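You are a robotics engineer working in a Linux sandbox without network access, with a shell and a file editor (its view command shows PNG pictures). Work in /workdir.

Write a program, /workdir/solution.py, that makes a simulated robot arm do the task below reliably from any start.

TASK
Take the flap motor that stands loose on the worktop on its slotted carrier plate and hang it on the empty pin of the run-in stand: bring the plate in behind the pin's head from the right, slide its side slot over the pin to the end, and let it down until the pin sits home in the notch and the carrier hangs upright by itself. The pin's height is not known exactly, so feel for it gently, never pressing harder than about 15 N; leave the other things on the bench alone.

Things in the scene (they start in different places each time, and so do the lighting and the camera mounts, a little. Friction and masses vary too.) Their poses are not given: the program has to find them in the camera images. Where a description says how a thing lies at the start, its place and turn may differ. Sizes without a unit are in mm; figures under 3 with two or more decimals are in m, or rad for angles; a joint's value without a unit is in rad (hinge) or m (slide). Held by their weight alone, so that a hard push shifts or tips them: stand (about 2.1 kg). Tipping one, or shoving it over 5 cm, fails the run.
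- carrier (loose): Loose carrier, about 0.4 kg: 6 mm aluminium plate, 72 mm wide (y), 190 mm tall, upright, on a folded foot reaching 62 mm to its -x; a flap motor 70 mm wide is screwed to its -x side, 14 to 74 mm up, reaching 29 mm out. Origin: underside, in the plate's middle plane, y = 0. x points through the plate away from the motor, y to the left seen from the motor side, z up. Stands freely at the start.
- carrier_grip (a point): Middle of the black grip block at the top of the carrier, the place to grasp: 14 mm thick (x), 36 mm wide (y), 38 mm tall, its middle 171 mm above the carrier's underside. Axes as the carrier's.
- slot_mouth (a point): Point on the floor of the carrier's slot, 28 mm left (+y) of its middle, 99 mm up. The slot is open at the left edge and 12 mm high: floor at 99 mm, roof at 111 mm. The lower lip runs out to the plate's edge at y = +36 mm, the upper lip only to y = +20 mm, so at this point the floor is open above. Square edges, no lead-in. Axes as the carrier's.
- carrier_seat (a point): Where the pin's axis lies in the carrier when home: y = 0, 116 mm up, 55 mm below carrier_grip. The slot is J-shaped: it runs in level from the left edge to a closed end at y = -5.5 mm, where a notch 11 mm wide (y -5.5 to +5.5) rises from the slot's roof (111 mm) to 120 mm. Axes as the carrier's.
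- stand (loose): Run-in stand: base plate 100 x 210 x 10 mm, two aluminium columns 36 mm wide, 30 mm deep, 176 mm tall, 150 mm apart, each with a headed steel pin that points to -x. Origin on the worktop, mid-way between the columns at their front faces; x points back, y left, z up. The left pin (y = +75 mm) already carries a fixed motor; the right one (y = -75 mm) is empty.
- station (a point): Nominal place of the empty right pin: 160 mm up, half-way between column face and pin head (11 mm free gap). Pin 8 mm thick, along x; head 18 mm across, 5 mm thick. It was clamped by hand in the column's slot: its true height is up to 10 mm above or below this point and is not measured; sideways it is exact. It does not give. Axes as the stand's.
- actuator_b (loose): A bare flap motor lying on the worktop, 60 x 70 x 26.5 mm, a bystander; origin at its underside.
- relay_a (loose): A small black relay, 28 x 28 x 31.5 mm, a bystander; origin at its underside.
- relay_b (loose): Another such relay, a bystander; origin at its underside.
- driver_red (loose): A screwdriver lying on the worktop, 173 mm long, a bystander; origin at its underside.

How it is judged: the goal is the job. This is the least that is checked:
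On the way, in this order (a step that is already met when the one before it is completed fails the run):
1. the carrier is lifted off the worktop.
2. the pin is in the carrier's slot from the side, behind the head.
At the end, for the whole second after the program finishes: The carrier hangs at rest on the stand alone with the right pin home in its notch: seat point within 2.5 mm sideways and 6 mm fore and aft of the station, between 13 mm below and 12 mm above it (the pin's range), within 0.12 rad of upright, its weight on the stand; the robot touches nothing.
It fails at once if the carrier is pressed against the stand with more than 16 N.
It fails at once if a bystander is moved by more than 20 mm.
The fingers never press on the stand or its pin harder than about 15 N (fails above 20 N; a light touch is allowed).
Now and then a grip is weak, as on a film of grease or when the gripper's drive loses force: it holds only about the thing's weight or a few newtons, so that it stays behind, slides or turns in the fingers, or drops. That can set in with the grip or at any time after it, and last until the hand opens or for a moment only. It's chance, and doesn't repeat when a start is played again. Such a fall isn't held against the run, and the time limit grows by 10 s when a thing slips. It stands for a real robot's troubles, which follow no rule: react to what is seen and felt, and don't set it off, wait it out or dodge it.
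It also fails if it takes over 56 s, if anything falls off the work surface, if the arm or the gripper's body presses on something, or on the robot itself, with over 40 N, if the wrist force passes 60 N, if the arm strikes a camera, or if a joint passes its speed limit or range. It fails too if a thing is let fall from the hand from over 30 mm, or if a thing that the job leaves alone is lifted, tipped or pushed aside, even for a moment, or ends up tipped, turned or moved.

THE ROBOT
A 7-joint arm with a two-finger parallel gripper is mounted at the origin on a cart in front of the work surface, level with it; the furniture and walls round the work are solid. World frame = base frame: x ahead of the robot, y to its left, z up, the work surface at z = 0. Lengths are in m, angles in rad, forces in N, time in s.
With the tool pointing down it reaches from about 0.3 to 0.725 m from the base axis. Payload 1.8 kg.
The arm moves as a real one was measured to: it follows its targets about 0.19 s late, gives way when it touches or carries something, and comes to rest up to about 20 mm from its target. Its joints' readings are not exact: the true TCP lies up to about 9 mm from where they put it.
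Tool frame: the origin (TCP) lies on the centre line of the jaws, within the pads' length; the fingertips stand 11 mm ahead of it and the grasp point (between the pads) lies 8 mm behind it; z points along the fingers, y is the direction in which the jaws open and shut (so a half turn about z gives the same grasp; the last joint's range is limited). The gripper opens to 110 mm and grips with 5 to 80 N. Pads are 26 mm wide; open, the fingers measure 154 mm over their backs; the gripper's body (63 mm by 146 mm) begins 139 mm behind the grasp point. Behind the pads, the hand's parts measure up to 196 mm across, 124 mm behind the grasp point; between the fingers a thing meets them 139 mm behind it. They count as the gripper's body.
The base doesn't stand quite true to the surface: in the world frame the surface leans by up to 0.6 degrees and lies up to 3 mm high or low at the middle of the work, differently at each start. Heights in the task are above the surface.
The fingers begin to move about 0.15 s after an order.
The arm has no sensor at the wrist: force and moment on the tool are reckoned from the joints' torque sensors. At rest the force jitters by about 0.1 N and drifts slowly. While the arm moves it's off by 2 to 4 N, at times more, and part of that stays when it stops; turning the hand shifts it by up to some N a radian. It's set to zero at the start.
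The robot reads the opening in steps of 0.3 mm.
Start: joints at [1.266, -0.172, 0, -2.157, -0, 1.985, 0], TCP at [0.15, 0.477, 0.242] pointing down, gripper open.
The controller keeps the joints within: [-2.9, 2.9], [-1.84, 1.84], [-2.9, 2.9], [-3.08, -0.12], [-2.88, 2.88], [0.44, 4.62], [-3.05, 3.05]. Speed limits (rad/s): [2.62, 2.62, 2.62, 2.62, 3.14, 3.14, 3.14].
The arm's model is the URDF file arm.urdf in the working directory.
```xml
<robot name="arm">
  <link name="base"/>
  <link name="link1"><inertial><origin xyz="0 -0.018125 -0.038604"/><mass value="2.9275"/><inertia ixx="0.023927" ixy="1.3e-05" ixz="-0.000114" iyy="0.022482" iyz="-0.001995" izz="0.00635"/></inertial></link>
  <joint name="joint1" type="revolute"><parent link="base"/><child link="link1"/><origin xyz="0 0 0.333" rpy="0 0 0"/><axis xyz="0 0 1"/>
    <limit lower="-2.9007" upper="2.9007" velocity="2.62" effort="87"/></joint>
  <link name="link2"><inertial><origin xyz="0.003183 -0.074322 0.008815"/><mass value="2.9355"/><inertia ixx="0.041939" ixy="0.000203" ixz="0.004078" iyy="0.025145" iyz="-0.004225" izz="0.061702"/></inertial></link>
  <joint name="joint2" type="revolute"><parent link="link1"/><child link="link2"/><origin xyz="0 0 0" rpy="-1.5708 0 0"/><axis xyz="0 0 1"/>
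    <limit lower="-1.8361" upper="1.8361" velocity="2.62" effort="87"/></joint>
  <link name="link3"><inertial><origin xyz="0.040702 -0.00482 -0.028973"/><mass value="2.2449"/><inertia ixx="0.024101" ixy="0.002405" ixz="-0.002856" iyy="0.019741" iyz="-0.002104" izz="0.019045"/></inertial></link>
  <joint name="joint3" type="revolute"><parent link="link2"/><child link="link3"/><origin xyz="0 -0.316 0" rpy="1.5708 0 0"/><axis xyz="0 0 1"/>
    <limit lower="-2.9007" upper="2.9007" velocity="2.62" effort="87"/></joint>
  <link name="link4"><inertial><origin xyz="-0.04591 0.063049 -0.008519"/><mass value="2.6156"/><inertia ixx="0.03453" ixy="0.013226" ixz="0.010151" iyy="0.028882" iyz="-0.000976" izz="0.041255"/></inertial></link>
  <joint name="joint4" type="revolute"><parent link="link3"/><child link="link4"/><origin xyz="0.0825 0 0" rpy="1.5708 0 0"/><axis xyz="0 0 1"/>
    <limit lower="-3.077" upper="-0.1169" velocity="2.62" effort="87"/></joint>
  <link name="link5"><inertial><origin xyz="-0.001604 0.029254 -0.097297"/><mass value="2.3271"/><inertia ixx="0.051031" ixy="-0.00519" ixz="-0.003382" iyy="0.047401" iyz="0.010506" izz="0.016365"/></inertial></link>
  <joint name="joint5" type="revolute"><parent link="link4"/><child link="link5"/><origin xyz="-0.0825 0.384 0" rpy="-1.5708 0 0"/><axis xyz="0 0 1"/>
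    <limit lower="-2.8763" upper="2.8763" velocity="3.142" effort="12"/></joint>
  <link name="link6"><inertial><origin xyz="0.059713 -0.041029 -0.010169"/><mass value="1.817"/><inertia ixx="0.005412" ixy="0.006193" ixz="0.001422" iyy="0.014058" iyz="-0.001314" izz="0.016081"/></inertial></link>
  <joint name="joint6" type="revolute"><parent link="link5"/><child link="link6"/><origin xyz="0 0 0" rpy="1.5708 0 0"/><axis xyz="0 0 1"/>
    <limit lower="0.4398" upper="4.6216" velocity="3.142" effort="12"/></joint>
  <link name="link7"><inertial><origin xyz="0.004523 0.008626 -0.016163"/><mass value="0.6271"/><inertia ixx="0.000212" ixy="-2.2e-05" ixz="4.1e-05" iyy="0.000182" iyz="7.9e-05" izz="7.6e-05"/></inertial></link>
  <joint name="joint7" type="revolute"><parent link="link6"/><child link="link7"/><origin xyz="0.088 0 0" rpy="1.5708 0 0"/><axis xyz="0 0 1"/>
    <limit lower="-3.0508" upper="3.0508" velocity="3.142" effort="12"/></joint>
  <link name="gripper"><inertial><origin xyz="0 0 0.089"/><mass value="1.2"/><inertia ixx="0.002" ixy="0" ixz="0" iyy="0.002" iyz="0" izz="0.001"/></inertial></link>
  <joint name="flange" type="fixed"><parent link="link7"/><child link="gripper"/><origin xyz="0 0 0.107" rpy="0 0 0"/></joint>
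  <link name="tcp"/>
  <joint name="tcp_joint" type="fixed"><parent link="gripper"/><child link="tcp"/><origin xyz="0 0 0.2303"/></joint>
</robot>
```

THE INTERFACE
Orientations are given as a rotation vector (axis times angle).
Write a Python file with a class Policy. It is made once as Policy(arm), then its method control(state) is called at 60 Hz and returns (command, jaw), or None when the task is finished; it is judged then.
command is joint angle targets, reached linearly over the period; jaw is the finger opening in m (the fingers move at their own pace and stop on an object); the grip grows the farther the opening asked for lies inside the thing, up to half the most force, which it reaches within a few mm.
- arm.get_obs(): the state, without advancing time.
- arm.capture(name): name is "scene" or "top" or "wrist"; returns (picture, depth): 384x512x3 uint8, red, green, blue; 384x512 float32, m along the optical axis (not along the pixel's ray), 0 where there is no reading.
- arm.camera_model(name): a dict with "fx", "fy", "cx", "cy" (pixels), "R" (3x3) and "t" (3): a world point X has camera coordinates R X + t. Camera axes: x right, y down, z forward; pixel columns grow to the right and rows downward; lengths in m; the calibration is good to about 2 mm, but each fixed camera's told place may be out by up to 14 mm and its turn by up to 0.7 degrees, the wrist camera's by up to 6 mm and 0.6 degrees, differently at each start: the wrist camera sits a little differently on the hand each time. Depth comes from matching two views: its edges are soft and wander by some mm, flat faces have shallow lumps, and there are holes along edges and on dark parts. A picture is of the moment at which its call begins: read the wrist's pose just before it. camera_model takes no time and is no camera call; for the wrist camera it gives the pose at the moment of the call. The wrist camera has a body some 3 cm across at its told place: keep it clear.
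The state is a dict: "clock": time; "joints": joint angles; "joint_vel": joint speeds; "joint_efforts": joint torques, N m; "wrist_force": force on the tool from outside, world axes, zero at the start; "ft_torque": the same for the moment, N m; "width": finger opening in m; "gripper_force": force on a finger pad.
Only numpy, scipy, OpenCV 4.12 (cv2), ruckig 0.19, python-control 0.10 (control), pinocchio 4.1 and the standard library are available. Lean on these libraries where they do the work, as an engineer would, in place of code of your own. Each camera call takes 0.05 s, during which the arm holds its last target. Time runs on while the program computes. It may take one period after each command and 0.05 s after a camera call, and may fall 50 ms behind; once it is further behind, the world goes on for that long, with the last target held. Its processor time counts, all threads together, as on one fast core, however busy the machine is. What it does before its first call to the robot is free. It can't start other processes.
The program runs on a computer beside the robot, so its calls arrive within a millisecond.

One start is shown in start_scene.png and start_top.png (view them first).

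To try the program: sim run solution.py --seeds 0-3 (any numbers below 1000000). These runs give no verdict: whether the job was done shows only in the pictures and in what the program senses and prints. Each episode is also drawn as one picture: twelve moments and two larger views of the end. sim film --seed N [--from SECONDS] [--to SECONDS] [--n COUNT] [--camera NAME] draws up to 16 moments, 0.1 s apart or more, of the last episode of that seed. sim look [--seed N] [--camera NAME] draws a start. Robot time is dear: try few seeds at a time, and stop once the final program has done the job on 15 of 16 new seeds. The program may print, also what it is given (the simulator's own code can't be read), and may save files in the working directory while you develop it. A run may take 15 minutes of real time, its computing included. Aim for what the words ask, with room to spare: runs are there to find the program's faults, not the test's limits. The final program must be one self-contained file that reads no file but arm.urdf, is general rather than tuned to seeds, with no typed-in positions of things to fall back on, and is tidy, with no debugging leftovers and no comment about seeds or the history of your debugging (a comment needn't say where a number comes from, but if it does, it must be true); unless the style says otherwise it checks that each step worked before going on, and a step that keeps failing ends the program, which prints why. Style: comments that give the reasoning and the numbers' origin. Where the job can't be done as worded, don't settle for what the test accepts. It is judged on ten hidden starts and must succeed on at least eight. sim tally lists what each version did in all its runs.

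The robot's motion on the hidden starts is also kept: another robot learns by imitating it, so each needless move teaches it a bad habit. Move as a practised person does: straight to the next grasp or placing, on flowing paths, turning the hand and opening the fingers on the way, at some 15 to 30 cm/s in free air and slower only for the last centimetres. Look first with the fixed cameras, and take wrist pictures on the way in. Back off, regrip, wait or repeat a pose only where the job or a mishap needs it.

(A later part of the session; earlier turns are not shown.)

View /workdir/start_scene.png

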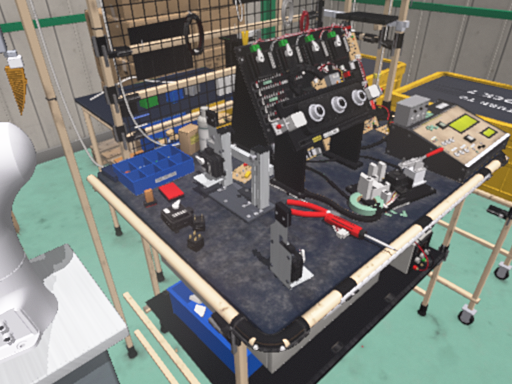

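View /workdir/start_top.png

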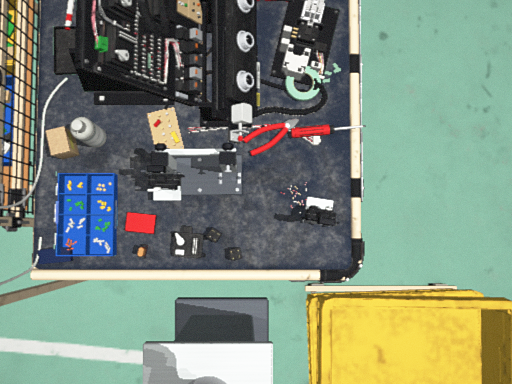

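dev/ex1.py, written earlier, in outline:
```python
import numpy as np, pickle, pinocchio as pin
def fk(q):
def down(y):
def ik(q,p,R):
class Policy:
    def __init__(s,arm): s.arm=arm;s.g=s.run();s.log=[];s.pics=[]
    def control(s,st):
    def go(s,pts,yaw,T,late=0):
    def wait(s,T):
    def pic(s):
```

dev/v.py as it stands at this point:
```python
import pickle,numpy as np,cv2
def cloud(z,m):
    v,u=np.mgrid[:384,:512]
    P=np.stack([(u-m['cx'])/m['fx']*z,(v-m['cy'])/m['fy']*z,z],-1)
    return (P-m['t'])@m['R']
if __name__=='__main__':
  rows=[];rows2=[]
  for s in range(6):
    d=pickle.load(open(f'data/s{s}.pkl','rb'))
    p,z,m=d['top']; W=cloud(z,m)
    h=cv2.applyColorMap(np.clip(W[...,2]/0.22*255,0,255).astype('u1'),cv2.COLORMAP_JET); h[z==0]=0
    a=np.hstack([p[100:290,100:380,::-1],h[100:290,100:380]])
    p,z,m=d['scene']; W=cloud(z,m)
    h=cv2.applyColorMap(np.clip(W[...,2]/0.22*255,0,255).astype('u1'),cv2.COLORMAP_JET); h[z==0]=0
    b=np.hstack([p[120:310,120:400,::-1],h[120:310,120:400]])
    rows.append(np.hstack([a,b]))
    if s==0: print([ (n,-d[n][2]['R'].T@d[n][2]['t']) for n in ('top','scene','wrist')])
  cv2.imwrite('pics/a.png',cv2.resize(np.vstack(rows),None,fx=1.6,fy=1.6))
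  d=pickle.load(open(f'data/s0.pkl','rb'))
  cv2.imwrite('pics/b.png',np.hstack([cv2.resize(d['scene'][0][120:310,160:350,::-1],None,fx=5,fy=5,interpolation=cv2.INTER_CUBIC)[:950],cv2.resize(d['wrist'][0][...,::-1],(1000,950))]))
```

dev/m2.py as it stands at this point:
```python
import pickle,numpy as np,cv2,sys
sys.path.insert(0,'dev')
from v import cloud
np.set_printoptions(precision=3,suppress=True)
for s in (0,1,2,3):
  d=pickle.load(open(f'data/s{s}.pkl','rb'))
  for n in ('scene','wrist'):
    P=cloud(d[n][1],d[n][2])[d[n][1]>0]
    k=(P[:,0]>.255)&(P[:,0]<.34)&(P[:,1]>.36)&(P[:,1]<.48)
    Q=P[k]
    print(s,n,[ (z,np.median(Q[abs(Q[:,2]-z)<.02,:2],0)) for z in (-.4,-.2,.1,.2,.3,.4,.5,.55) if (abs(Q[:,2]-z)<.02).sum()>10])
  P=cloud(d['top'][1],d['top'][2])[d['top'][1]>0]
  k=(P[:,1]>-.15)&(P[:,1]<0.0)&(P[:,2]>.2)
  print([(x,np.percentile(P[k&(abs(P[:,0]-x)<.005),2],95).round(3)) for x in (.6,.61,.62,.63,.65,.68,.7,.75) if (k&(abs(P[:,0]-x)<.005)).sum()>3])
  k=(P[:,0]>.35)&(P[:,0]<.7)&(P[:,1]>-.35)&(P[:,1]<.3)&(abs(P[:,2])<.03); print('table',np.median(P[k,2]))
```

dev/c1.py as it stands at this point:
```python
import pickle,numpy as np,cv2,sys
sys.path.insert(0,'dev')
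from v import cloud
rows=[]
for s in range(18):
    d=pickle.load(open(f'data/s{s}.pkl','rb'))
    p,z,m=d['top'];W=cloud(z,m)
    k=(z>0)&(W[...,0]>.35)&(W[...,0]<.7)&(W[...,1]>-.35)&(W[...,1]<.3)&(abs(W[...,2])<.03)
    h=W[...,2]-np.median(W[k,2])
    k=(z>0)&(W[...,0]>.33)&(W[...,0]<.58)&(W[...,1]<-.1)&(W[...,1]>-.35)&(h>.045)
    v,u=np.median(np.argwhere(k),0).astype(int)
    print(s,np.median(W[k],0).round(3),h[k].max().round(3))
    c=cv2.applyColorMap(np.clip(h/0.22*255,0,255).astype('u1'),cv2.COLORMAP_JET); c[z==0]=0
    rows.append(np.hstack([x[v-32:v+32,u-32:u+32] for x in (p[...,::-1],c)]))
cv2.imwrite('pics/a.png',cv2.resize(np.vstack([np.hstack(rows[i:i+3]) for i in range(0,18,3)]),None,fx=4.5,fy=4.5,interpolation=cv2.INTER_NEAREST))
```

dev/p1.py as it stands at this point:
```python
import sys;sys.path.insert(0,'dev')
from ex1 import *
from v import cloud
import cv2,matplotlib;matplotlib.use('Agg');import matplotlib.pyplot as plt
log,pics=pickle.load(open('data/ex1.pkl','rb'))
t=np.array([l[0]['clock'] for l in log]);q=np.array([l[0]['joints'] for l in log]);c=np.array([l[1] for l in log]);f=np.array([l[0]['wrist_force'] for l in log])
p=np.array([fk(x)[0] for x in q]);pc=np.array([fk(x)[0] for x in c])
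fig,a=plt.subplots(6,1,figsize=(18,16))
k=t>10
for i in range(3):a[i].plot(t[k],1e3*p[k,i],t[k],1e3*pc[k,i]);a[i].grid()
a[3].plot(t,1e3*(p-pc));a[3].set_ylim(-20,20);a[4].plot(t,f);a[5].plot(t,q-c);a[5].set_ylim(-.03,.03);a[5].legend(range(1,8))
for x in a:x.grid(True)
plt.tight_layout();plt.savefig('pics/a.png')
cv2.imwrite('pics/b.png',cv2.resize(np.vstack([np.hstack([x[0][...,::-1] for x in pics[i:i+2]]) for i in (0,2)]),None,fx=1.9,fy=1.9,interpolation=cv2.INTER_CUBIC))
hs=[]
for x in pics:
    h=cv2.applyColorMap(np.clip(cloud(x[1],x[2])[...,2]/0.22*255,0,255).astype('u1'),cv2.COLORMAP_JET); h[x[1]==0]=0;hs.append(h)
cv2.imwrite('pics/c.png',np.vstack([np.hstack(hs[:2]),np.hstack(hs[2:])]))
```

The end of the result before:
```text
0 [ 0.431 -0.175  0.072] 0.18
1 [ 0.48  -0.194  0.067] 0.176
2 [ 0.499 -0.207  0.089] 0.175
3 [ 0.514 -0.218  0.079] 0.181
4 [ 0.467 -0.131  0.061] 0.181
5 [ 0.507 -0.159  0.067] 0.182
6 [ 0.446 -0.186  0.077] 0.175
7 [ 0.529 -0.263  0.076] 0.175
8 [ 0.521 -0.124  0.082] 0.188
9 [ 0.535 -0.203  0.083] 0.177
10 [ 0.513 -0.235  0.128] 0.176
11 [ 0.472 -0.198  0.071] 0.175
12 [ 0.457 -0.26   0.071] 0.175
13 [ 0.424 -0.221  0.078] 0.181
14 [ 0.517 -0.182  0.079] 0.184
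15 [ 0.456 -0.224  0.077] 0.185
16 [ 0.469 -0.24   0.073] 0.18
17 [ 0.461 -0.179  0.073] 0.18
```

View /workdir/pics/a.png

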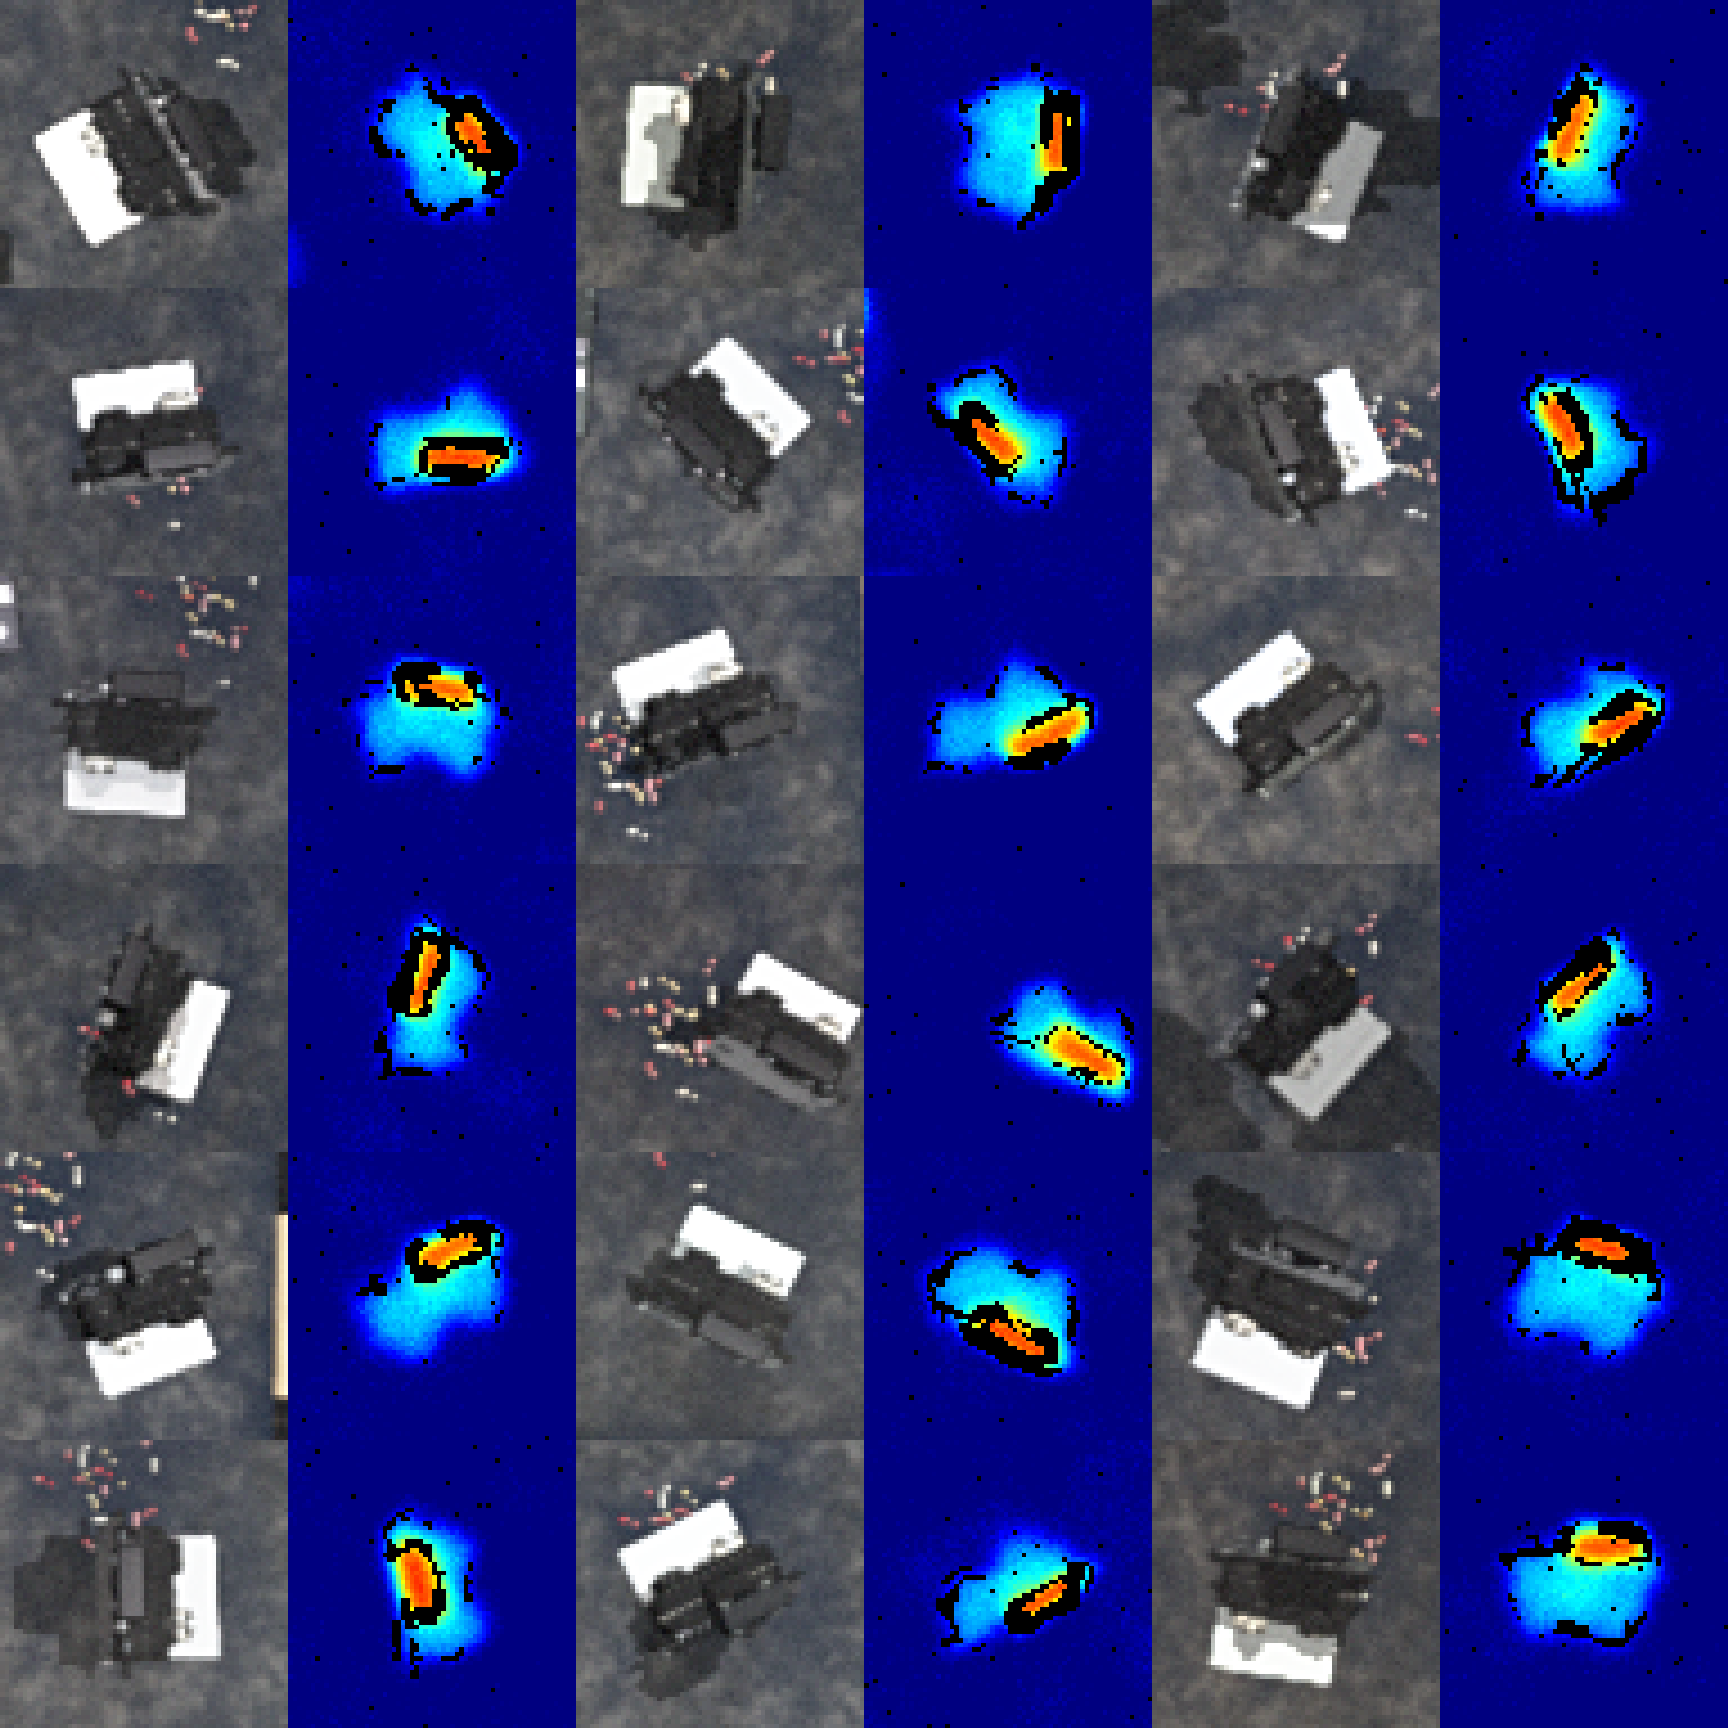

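```bash
cd /workdir; cat > dev/c2.py <<'E'
import sys;sys.path.insert(0,'dev')
from ex1 import *
from v import cloud
import cv2
from scipy.ndimage import map_coordinates as mc
np.set_printoptions(precision=1,suppress=True,linewidth=150)
ims=[];out=[]
for s in range(18):
    d=pickle.load(open(f'data/s{s}.pkl','rb'));p,z,m=d['wrist']
    ims.append(np.hstack([p[195:275,130:180,::-1],p[195:275,320:370,::-1]]))
    t,R=fk(d['st']['joints']);T=(cloud(z,m)-t)@R*1e3
    f=p.astype(float);o=(f[...,0]-f[...,2])/(f.sum(-1)+1)
    k=(o>.25)&(z>0)&(z<.26)
    # near face of the fingers
    print(s,d['st']['width'],[np.median(T[r-8:r+8,c-8:c+8][k[r-8:r+8,c-8:c+8]],0) for r,c in ((250,125),(250,375),(290,60),(290,440))],p[250,125],p[250,375])
cv2.imwrite('pics/a.png',cv2.resize(np.vstack([np.hstack(ims[i:i+6]) for i in (0,6,12)]),None,fx=3,fy=3,interpolation=cv2.INTER_CUBIC))
log,pics=pickle.load(open('data/ex1.pkl','rb'))
import matplotlib;matplotlib.use('Agg');import matplotlib.pyplot as plt
fig,ax=plt.subplots(2,3,figsize=(20,13))
for i,(p,z,m,st) in enumerate(pics[2:]):
    W=cloud(z,m)*1e3;k=(z>0)&(W[...,0]>480)&(W[...,0]<620)&(W[...,1]>-80)&(W[...,1]<80)
    ax[i,0].plot(W[k,0],W[k,2],',');ax[i,0].grid();ax[i,0].set_ylim(-5,190)
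    for j,h in ((1,np.median(W[k&(W[...,2]>172)&(W[...,2]<190),2])),(2,np.median(W[k&(W[...,2]>110)&(W[...,2]<150),2]))):
        X,Y=np.meshgrid(np.arange(520,620,.2),np.arange(-70,50,.2));C=np.stack([X,Y,X*0+h],-1)/1e3@m['R'].T+m['t']
        ax[i,j].imshow(cv2.remap(p,(C[...,0]/C[...,2]*m['fx']+m['cx']).astype('f4'),(C[...,1]/C[...,2]*m['fy']+m['cy']).astype('f4'),cv2.INTER_CUBIC),origin='lower',extent=(520,620,-70,50));ax[i,j].set_title(h);ax[i,j].minorticks_on();ax[i,j].grid(alpha=.3,color='r')
    print('table',np.median(W[k&(W[...,2]<6),2]))
plt.tight_layout();plt.savefig('pics/b.png')
E
python3 dev/c2.py
```

View /workdir/pics/a.png

View /workdir/pics/b.png

```text
0 0.110593 [array([  8.7, -53.5, -51.6]), array([  9.5,  58.8, -53.8]), array([  9.1, -63.2, -92.3]), array([  9.2,  70. , -92. ])] [90 65 24] [83 59 22]
1 0.110593 [array([  4. , -58.8, -40.7]), array([ 10. ,  58.9, -56.3]), array([ 10.5, -61.7, -94.9]), array([ 10.6,  68.4, -94.9])] [83 57 22] [97 69 33]
2 0.110593 [array([  8. , -54.4, -49.4]), array([  7.5,  61.2, -50.7]), array([  8.8, -63.6, -92.1]), array([  7.9,  71.5, -89.3])] [80 54 17] [122  85  32]
3 0.110593 [array([  8.4, -54.6, -51.9]), array([ 12.3,  56.3, -59.8]), array([  13.,  -59., -100.]), array([  13.1,   65.8, -100.3])] [87 63 24] [90 64 25]
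4 0.110593 [array([  8. , -54.7, -51.8]), array([ 13.6,  55.4, -63.3]), array([  14.4,  -57.4, -102.5]), array([  15.3,   63.5, -104.2])] [69 50 22] [71 53 26]
5 0.110593 [array([ 10.3, -52.6, -57.2]), array([ 12.3,  56.8, -61.6]), array([  17.3,  -54.1, -107.7]), array([  17. ,   62. , -108.2])] [72 51 19] [70 48 18]
6 0.110593 [array([ 10.4, -52.7, -55.4]), array([ 12.1,  57.1, -59.9]), array([ 12.4, -59.5, -98.7]), array([ 13. ,  65.9, -99.6])] [65 46 16] [70 49 16]
7 0.110593 [array([  6.8, -55.9, -49.1]), array([ 12.2,  56.9, -62.3]), array([ 12.3, -59.8, -99.1]), array([ 13. ,  65.9, -99.9])] [64 44 16] [77 53 22]
8 0.110593 [array([  5.9, -56.8, -47. ]), array([ 10.4,  58.3, -57.7]), array([ 11.6, -60.5, -97.4]), array([ 10.7,  68.2, -95.2])] [75 51 20] [110  74  27]
9 0.110593 [array([ 11.6, -51.8, -58.8]), array([ 11.6,  57.4, -58.8]), array([ 12.5, -59.5, -98.7]), array([ 12.6,  66.4, -99.2])] [72 56 29] [77 57 29]
10 0.110593 [array([  3.8, -58.9, -41. ]), array([  8.9,  59.7, -53.9]), array([  9.2, -63.4, -92.5]), array([  9.4,  69.7, -93.7])] [84 58 22] [106  73  25]
11 0.110593 [array([  8.1, -54.3, -50.8]), array([  7.7,  60.7, -51.1]), array([  8.6, -63.9, -91.5]), array([  8.2,  70.9, -90.7])] [140  96  35] [141  97  35]
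12 0.110593 [array([  7.8, -55. , -50.9]), array([ 14.5,  54.6, -66.1]), array([  15.3,  -56.3, -104.2]), array([  14.7,   64.1, -103.1])] [83 60 24] [80 56 21]
13 0.110593 [array([ 11.8, -51.5, -58.9]), array([ 10.4,  58.5, -56. ]), array([ 12.8, -59. , -99.6]), array([ 12.7,  66.3, -99.2])] [90 66 30] [92 68 31]
14 0.110593 [array([  9.9, -52.9, -53.8]), array([ 10. ,  58.5, -56.4]), array([ 10.3, -62.1, -94.5]), array([ 10.5,  68.6, -95.3])] [73 51 22] [85 62 31]
15 0.110593 [array([  4. , -59.7, -45.5]), array([ 13.3,  55.8, -65.1]), array([ 12.6, -59.6, -98.1]), array([ 13.1,  65.8, -99.1])] [72 56 33] [128  90  36]
16 0.110593 [array([  7.8, -55.2, -49.1]), array([  9. ,  59.8, -53.3]), array([  9.8, -62.5, -93.8]), array([  9.4,  69.8, -92.9])] [70 53 29] [83 61 33]
17 0.110593 [array([  7.3, -55.5, -49.1]), array([ 15.1,  54.3, -67.3]), array([  16. ,  -55.9, -104.3]), array([  15.8,   63. , -104.7])] [77 53 21] [76 53 20]
table 4.116868336270233
table 4.485298709647107
```

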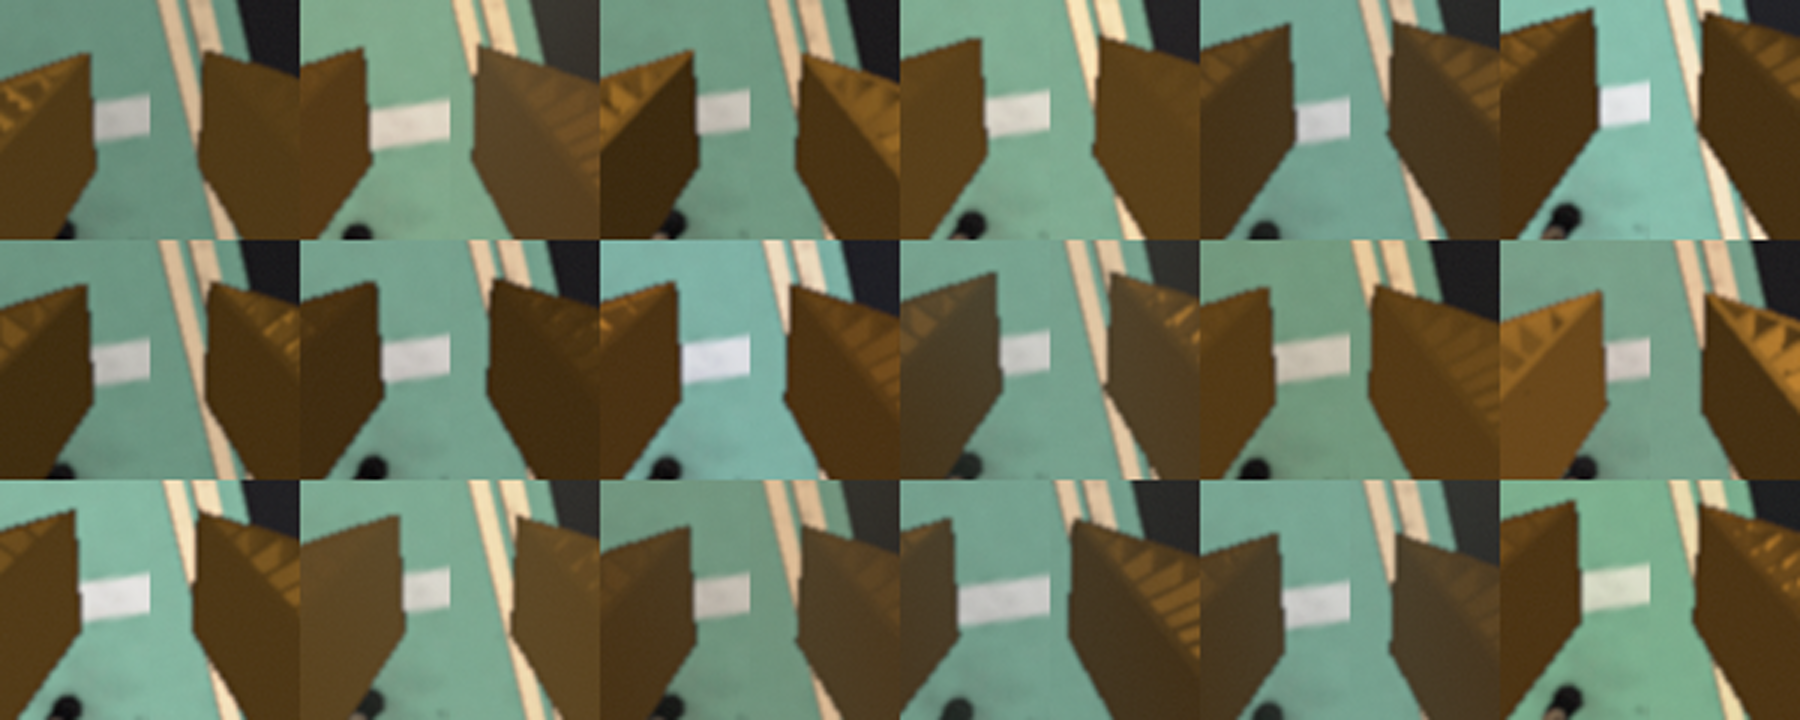

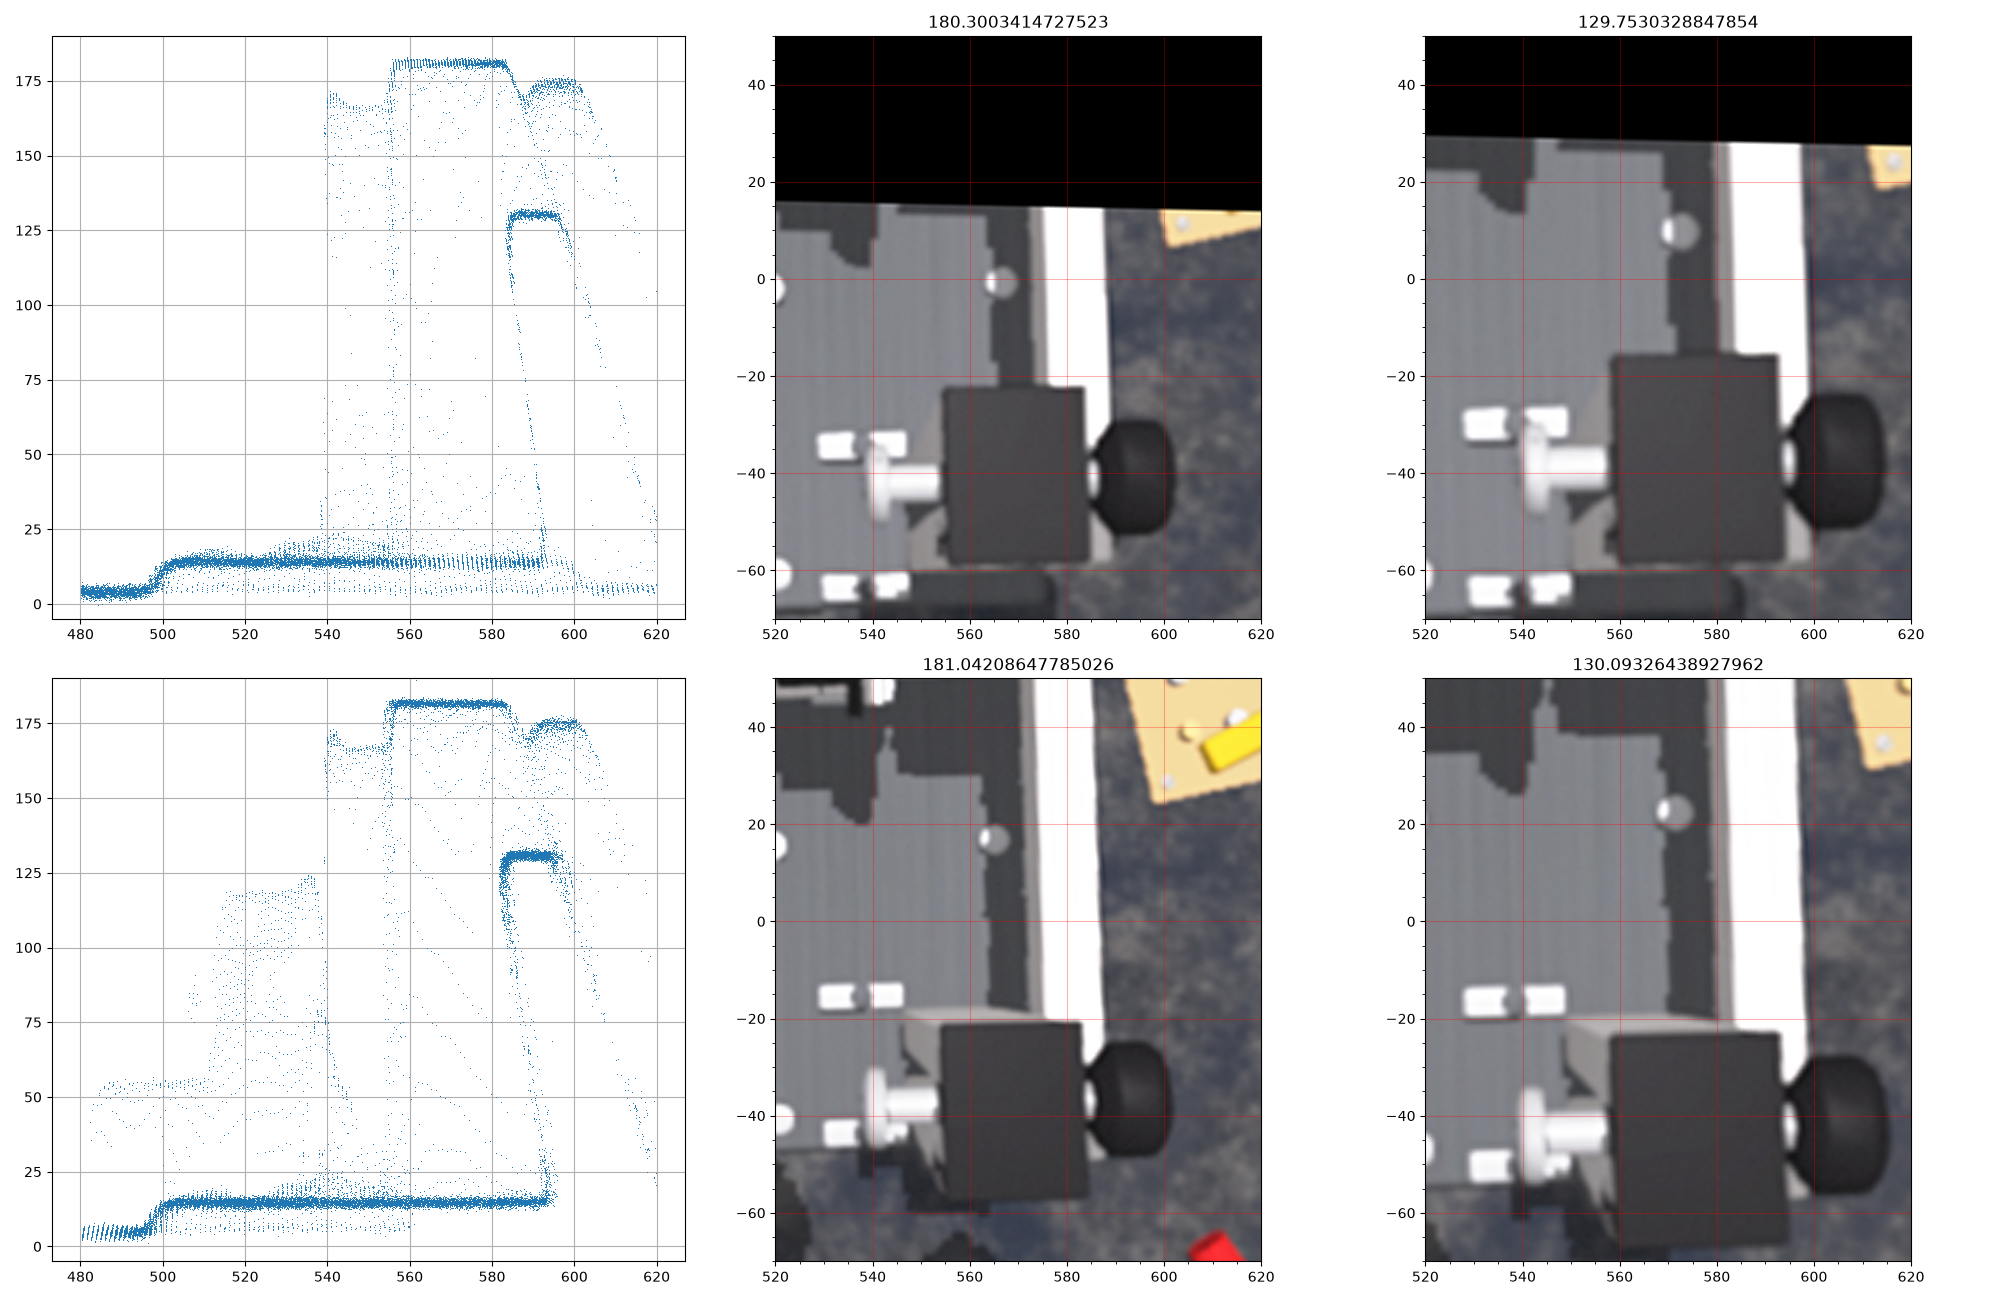

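```bash
cd /workdir; cat > dev/motion.py <<'E'
from collections import deque

import cv2
import numpy as np
import pinocchio as pin
from ruckig import InputParameter, Ruckig, Synchronization, Trajectory
from scipy.optimize import least_squares

DT = 1 / 60
MM = 1e-3
KQ = np.array([40., 30, 50, 25, 35, 25, 10])
DQ = np.array([4., 6, 5, 5, 3, 2, 1])
KX = np.repeat([400., 15], 3)
DX = np.repeat([37., 2], 3)
DELAY = 0.1
FRICTION = np.array([.87, 1.13, .75, .96, .70, .73, .52])
DRAG = np.array([-.35, -1.6, .42, 1.3, -.08, .05, 0])
G = dict(v0=.004, lam=6., ki=3., kp=.5, fs=.95, ob=4.)

def vec(*xyz): return np.array(xyz, float) * MM
def placed(pose):
    return pin.SE3(pin.rpy.rpyToMatrix(*pose[3:]), np.array(pose[:3]))
HAND_IN_TOOL = pin.SE3(np.array([[0., 1, 0], [1, 0, 0], [0, 0, -1]]), vec(0, 0, -8))

class Kinematics:
    def __init__(self):
        self.model = pin.buildModelFromUrdf("arm.urdf")
        tcp = self.model.frames[self.model.getFrameId("tcp")]
        self.hand_id = self.model.addFrame(pin.Frame("hand", tcp.parentJoint, tcp.placement * HAND_IN_TOOL, pin.FrameType.OP_FRAME))
        self.flange_id = self.model.getFrameId("gripper")
        self.data = self.model.createData()
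    def hand(self, q):
        pin.framesForwardKinematics(self.model, self.data, q)
        return self.data.oMf[self.hand_id].copy()
    def jacobian(self, q, frame):
        return pin.computeFrameJacobian(self.model, self.data, q, frame, pin.LOCAL_WORLD_ALIGNED).copy()
    def torque(self, q, v, a):
        return pin.rnea(self.model, self.data, q, v, a).copy()
    def solve(self, goal, q):
        q = q.copy(); free=[0,1,3,4,5,6]
        for _ in range(3):
            now = self.hand(q)
            error = np.r_[goal.translation - now.translation, pin.log3(goal.rotation @ now.rotation.T)]
            q[free] += np.linalg.solve(self.jacobian(q, self.hand_id)[:, free], error)
        return q

class Path:
    def __init__(self, pose):
        self.goal = np.array(pose, float); self.strokes = []
    def add(self, now, goal, speed, accel=1.0, turn=2.0, least=0.):
        order = InputParameter(6)
        order.target_position = np.array(goal) - self.goal
        order.max_velocity = [speed] * 3 + [turn] * 3
        order.max_acceleration = [accel] * 3 + [5.] * 3
        order.max_jerk = [5 * accel] * 3 + [25.] * 3
        order.synchronization = Synchronization.Phase
        if least: order.minimum_duration = least
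        stroke = Trajectory(6)
        Ruckig(6).calculate(order, stroke)
        self.strokes.append((now, stroke, np.array(goal) - self.goal))
        self.goal = np.array(goal, float)
        return now + stroke.duration
    def at(self, t):
        pose = self.goal.copy()
        for start, stroke, step in self.strokes:
            if t < start + stroke.duration:
                pose += np.array(stroke.at_time(max(t - start, 0.))[0]) - step
        return pose

class Servo:
    def __init__(self, kin, state):
        self.kin = kin; self.q = state["joints"].copy(); self.drag = DRAG.copy(); self.load=np.zeros(3)
        self.sent = deque([(-1., self.q, self.q), (state["clock"], self.q, self.q)], maxlen=20)
        self.learn=True
    def past(self, t, k):
        times = [s[0] for s in self.sent]
        return np.array([np.interp(t, times, c) for c in np.array([s[k] for s in self.sent]).T])
    def command(self, state, path):
        kin = self.kin; t = state["clock"]; q = state["joints"]
        before, ref, after = (kin.solve(placed(path.at(t + d)), self.q) for d in (-DT, 0, DT))
        self.q = ref
        v, a = (after - before) / (2 * DT), (after - 2 * ref + before) / DT ** 2
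        J = kin.jacobian(ref, kin.flange_id)
        K = np.diag(KQ) + J.T * KX @ J
        D = np.diag(DQ) + J.T * DX @ J
        error = self.past(t - DELAY, 2) - q
        if self.learn: self.drag += np.clip(G['ki'] * K @ error,-2,2) * DT
        self.drag=np.clip(self.drag,DRAG-.8*FRICTION,DRAG+.8*FRICTION)
        tau = (D @ v + kin.torque(ref, v, a) - kin.torque(ref, 0 * v, 0 * v) + self.drag + G['kp'] * K @ error
               + G['fs'] * FRICTION * np.tanh((v + G['lam'] * error) / G['v0']))
        cmd = ref + np.linalg.solve(K, tau)
        self.sent.append((t, cmd, ref))
        return cmd
E
cat > dev/lsim.py <<'E'
import sys;sys.path.insert(0,'dev')
from motion import *
import motion
def run(seed,err=.15,plot=False):
    rng=np.random.default_rng(seed);kin=Kinematics()
    fr=FRICTION*(1+err*rng.uniform(-1,1,7));b=DRAG+.25*rng.uniform(-1,1,7)*FRICTION
    p0=np.array([.45,-.2,.18,0,0,-.6]);q=np.array([-.4,0,0,-2.2,0,2.2,-1.4])
    for i in range(3):q=kin.solve(placed(p0),q)
    v=np.zeros(7);path=Path(p0);st=dict(clock=0,joints=q.copy());sv=Servo(kin,st)
    def A(t,d,*a,**k): return path.add(t,path.goal+np.array(d),*a,**k)
    A(.1,[0,0,.04,0,0,0],.15);e=A(.35,[.09,.09,0,0,.02,.6],.2)
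    e=A(e-.2,[0,.04,0,0,0,0],.06,.3);t0=e-.4
    e=A(e+.1,[0,0,.018,0,0,0],.02,.2);e=A(e+.1,[0,0,-.002,0,0,0],.02,.2);e=A(e-.1,[0,.03,0,0,0,0],.025,.2);e=A(e+.1,[0,-.0015,0,0,0,0],.02,.2);e=A(e,[0,0,-.011,0,0,0],.02,.2)
    T=[-1,0];C=[q.copy(),q.copy()];L=[];n=6;h=DT/n;Rf=[]
    for i in range(int((e+1)*60)):
        t=i*DT;C.append(sv.command(dict(clock=t,joints=q.copy()),path));T.append(t+DT)
        H=kin.hand(q);L.append(np.r_[t,(H.translation+H.rotation@[0,.02,-.06]-placed(path.at(t-.1)).act(np.array([0,.02,-.06])))*1e3,path.at(t-.1)[:3]*1e3,pin.log3(H.rotation@placed(path.at(t-.1)).rotation.T)*1e3])
        J=kin.jacobian(q,kin.flange_id);K=np.diag(KQ)+J.T*KX@J;D=np.diag(DQ)+J.T*DX@J
        Mq=pin.crba(kin.model,kin.data,q).copy();Mq=np.triu(Mq)+np.triu(Mq,1).T+np.diag([.1,.1,.1,.1,.07,.05,.03])
        cor=kin.torque(q,v,0*v)-kin.torque(q,0*v,0*v);Am=Mq+h*D;Cs=np.array(C[-12:])
        for k in range(n):
            c=np.array([np.interp(t+(k+.5)*h-.0833,T[-12:],x) for x in Cs.T])
            r=Mq@v+h*(K@(c-q)-b-cor);w=v.copy()
            for it in range(12):
                for j in range(7):
                    x=r[j]-Am[j]@w+Am[j,j]*w[j];w[j]=np.sign(x)*max(abs(x)-h*fr[j],0)/Am[j,j]
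            v=w;q=q+h*v
    L=np.array(L);k=L[:,0]>t0
    return L,abs(L[k,1:4]).max(0),np.sqrt((L[k,1:4]**2).mean()),np.diff(np.array(C),2,axis=0).std()*1e3
def job(g):
    G.update(g);r=[run(s)[1:] for s in range(3)];return g,np.max([x[0] for x in r],0).round(2),np.mean([x[1] for x in r]).round(2),np.mean([x[2] for x in r]).round(2)
if __name__=='__main__':
    from multiprocessing import Pool
    base=dict(G);gs=[base]+[{**base,k:x} for k,xs in dict(v0=(.002,.01,.02),lam=(0,2,12),ki=(0,1.5,6),kp=(0,1),fs=(.7,.85)).items() for x in xs]
    for r in Pool(4).map(job,gs):print(*r)
E
OMP_NUM_THREADS=1 python3 dev/lsim.py
```

```text
{'v0': 0.004, 'lam': 6.0, 'ki': 3.0, 'kp': 0.5, 'fs': 0.95, 'ob': 4.0} [1.71 1.03 1.36] 0.31 2.0
{'v0': 0.002, 'lam': 6.0, 'ki': 3.0, 'kp': 0.5, 'fs': 0.95, 'ob': 4.0} [1.66 0.79 1.35] 0.3 2.45
{'v0': 0.01, 'lam': 6.0, 'ki': 3.0, 'kp': 0.5, 'fs': 0.95, 'ob': 4.0} [2.04 1.6  1.9 ] 0.45 1.34
{'v0': 0.02, 'lam': 6.0, 'ki': 3.0, 'kp': 0.5, 'fs': 0.95, 'ob': 4.0} [2.53 2.33 2.42] 0.64 0.9
{'v0': 0.004, 'lam': 0, 'ki': 3.0, 'kp': 0.5, 'fs': 0.95, 'ob': 4.0} [4.06 2.01 1.49] 0.7 1.81
{'v0': 0.004, 'lam': 2, 'ki': 3.0, 'kp': 0.5, 'fs': 0.95, 'ob': 4.0} [2.26 1.4  1.43] 0.44 1.9
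{'v0': 0.004, 'lam': 12, 'ki': 3.0, 'kp': 0.5, 'fs': 0.95, 'ob': 4.0} [1.78 0.72 1.55] 0.32 2.38
{'v0': 0.004, 'lam': 6.0, 'ki': 0, 'kp': 0.5, 'fs': 0.95, 'ob': 4.0} [1.86 1.07 0.99] 0.51 1.84
{'v0': 0.004, 'lam': 6.0, 'ki': 1.5, 'kp': 0.5, 'fs': 0.95, 'ob': 4.0} [1.64 0.82 1.38] 0.33 1.96
{'v0': 0.004, 'lam': 6.0, 'ki': 6, 'kp': 0.5, 'fs': 0.95, 'ob': 4.0} [1.65 1.65 0.95] 0.43 1.86
{'v0': 0.004, 'lam': 6.0, 'ki': 3.0, 'kp': 0, 'fs': 0.95, 'ob': 4.0} [2.33 1.93 1.84] 0.47 1.93
{'v0': 0.004, 'lam': 6.0, 'ki': 3.0, 'kp': 1, 'fs': 0.95, 'ob': 4.0} [1.76 1.58 1.26] 0.35 1.94
{'v0': 0.004, 'lam': 6.0, 'ki': 3.0, 'kp': 0.5, 'fs': 0.7, 'ob': 4.0} [3.06 1.38 2.17] 0.53 1.49
{'v0': 0.004, 'lam': 6.0, 'ki': 3.0, 'kp': 0.5, 'fs': 0.85, 'ob': 4.0} [1.74 1.3  2.1 ] 0.41 1.65
```

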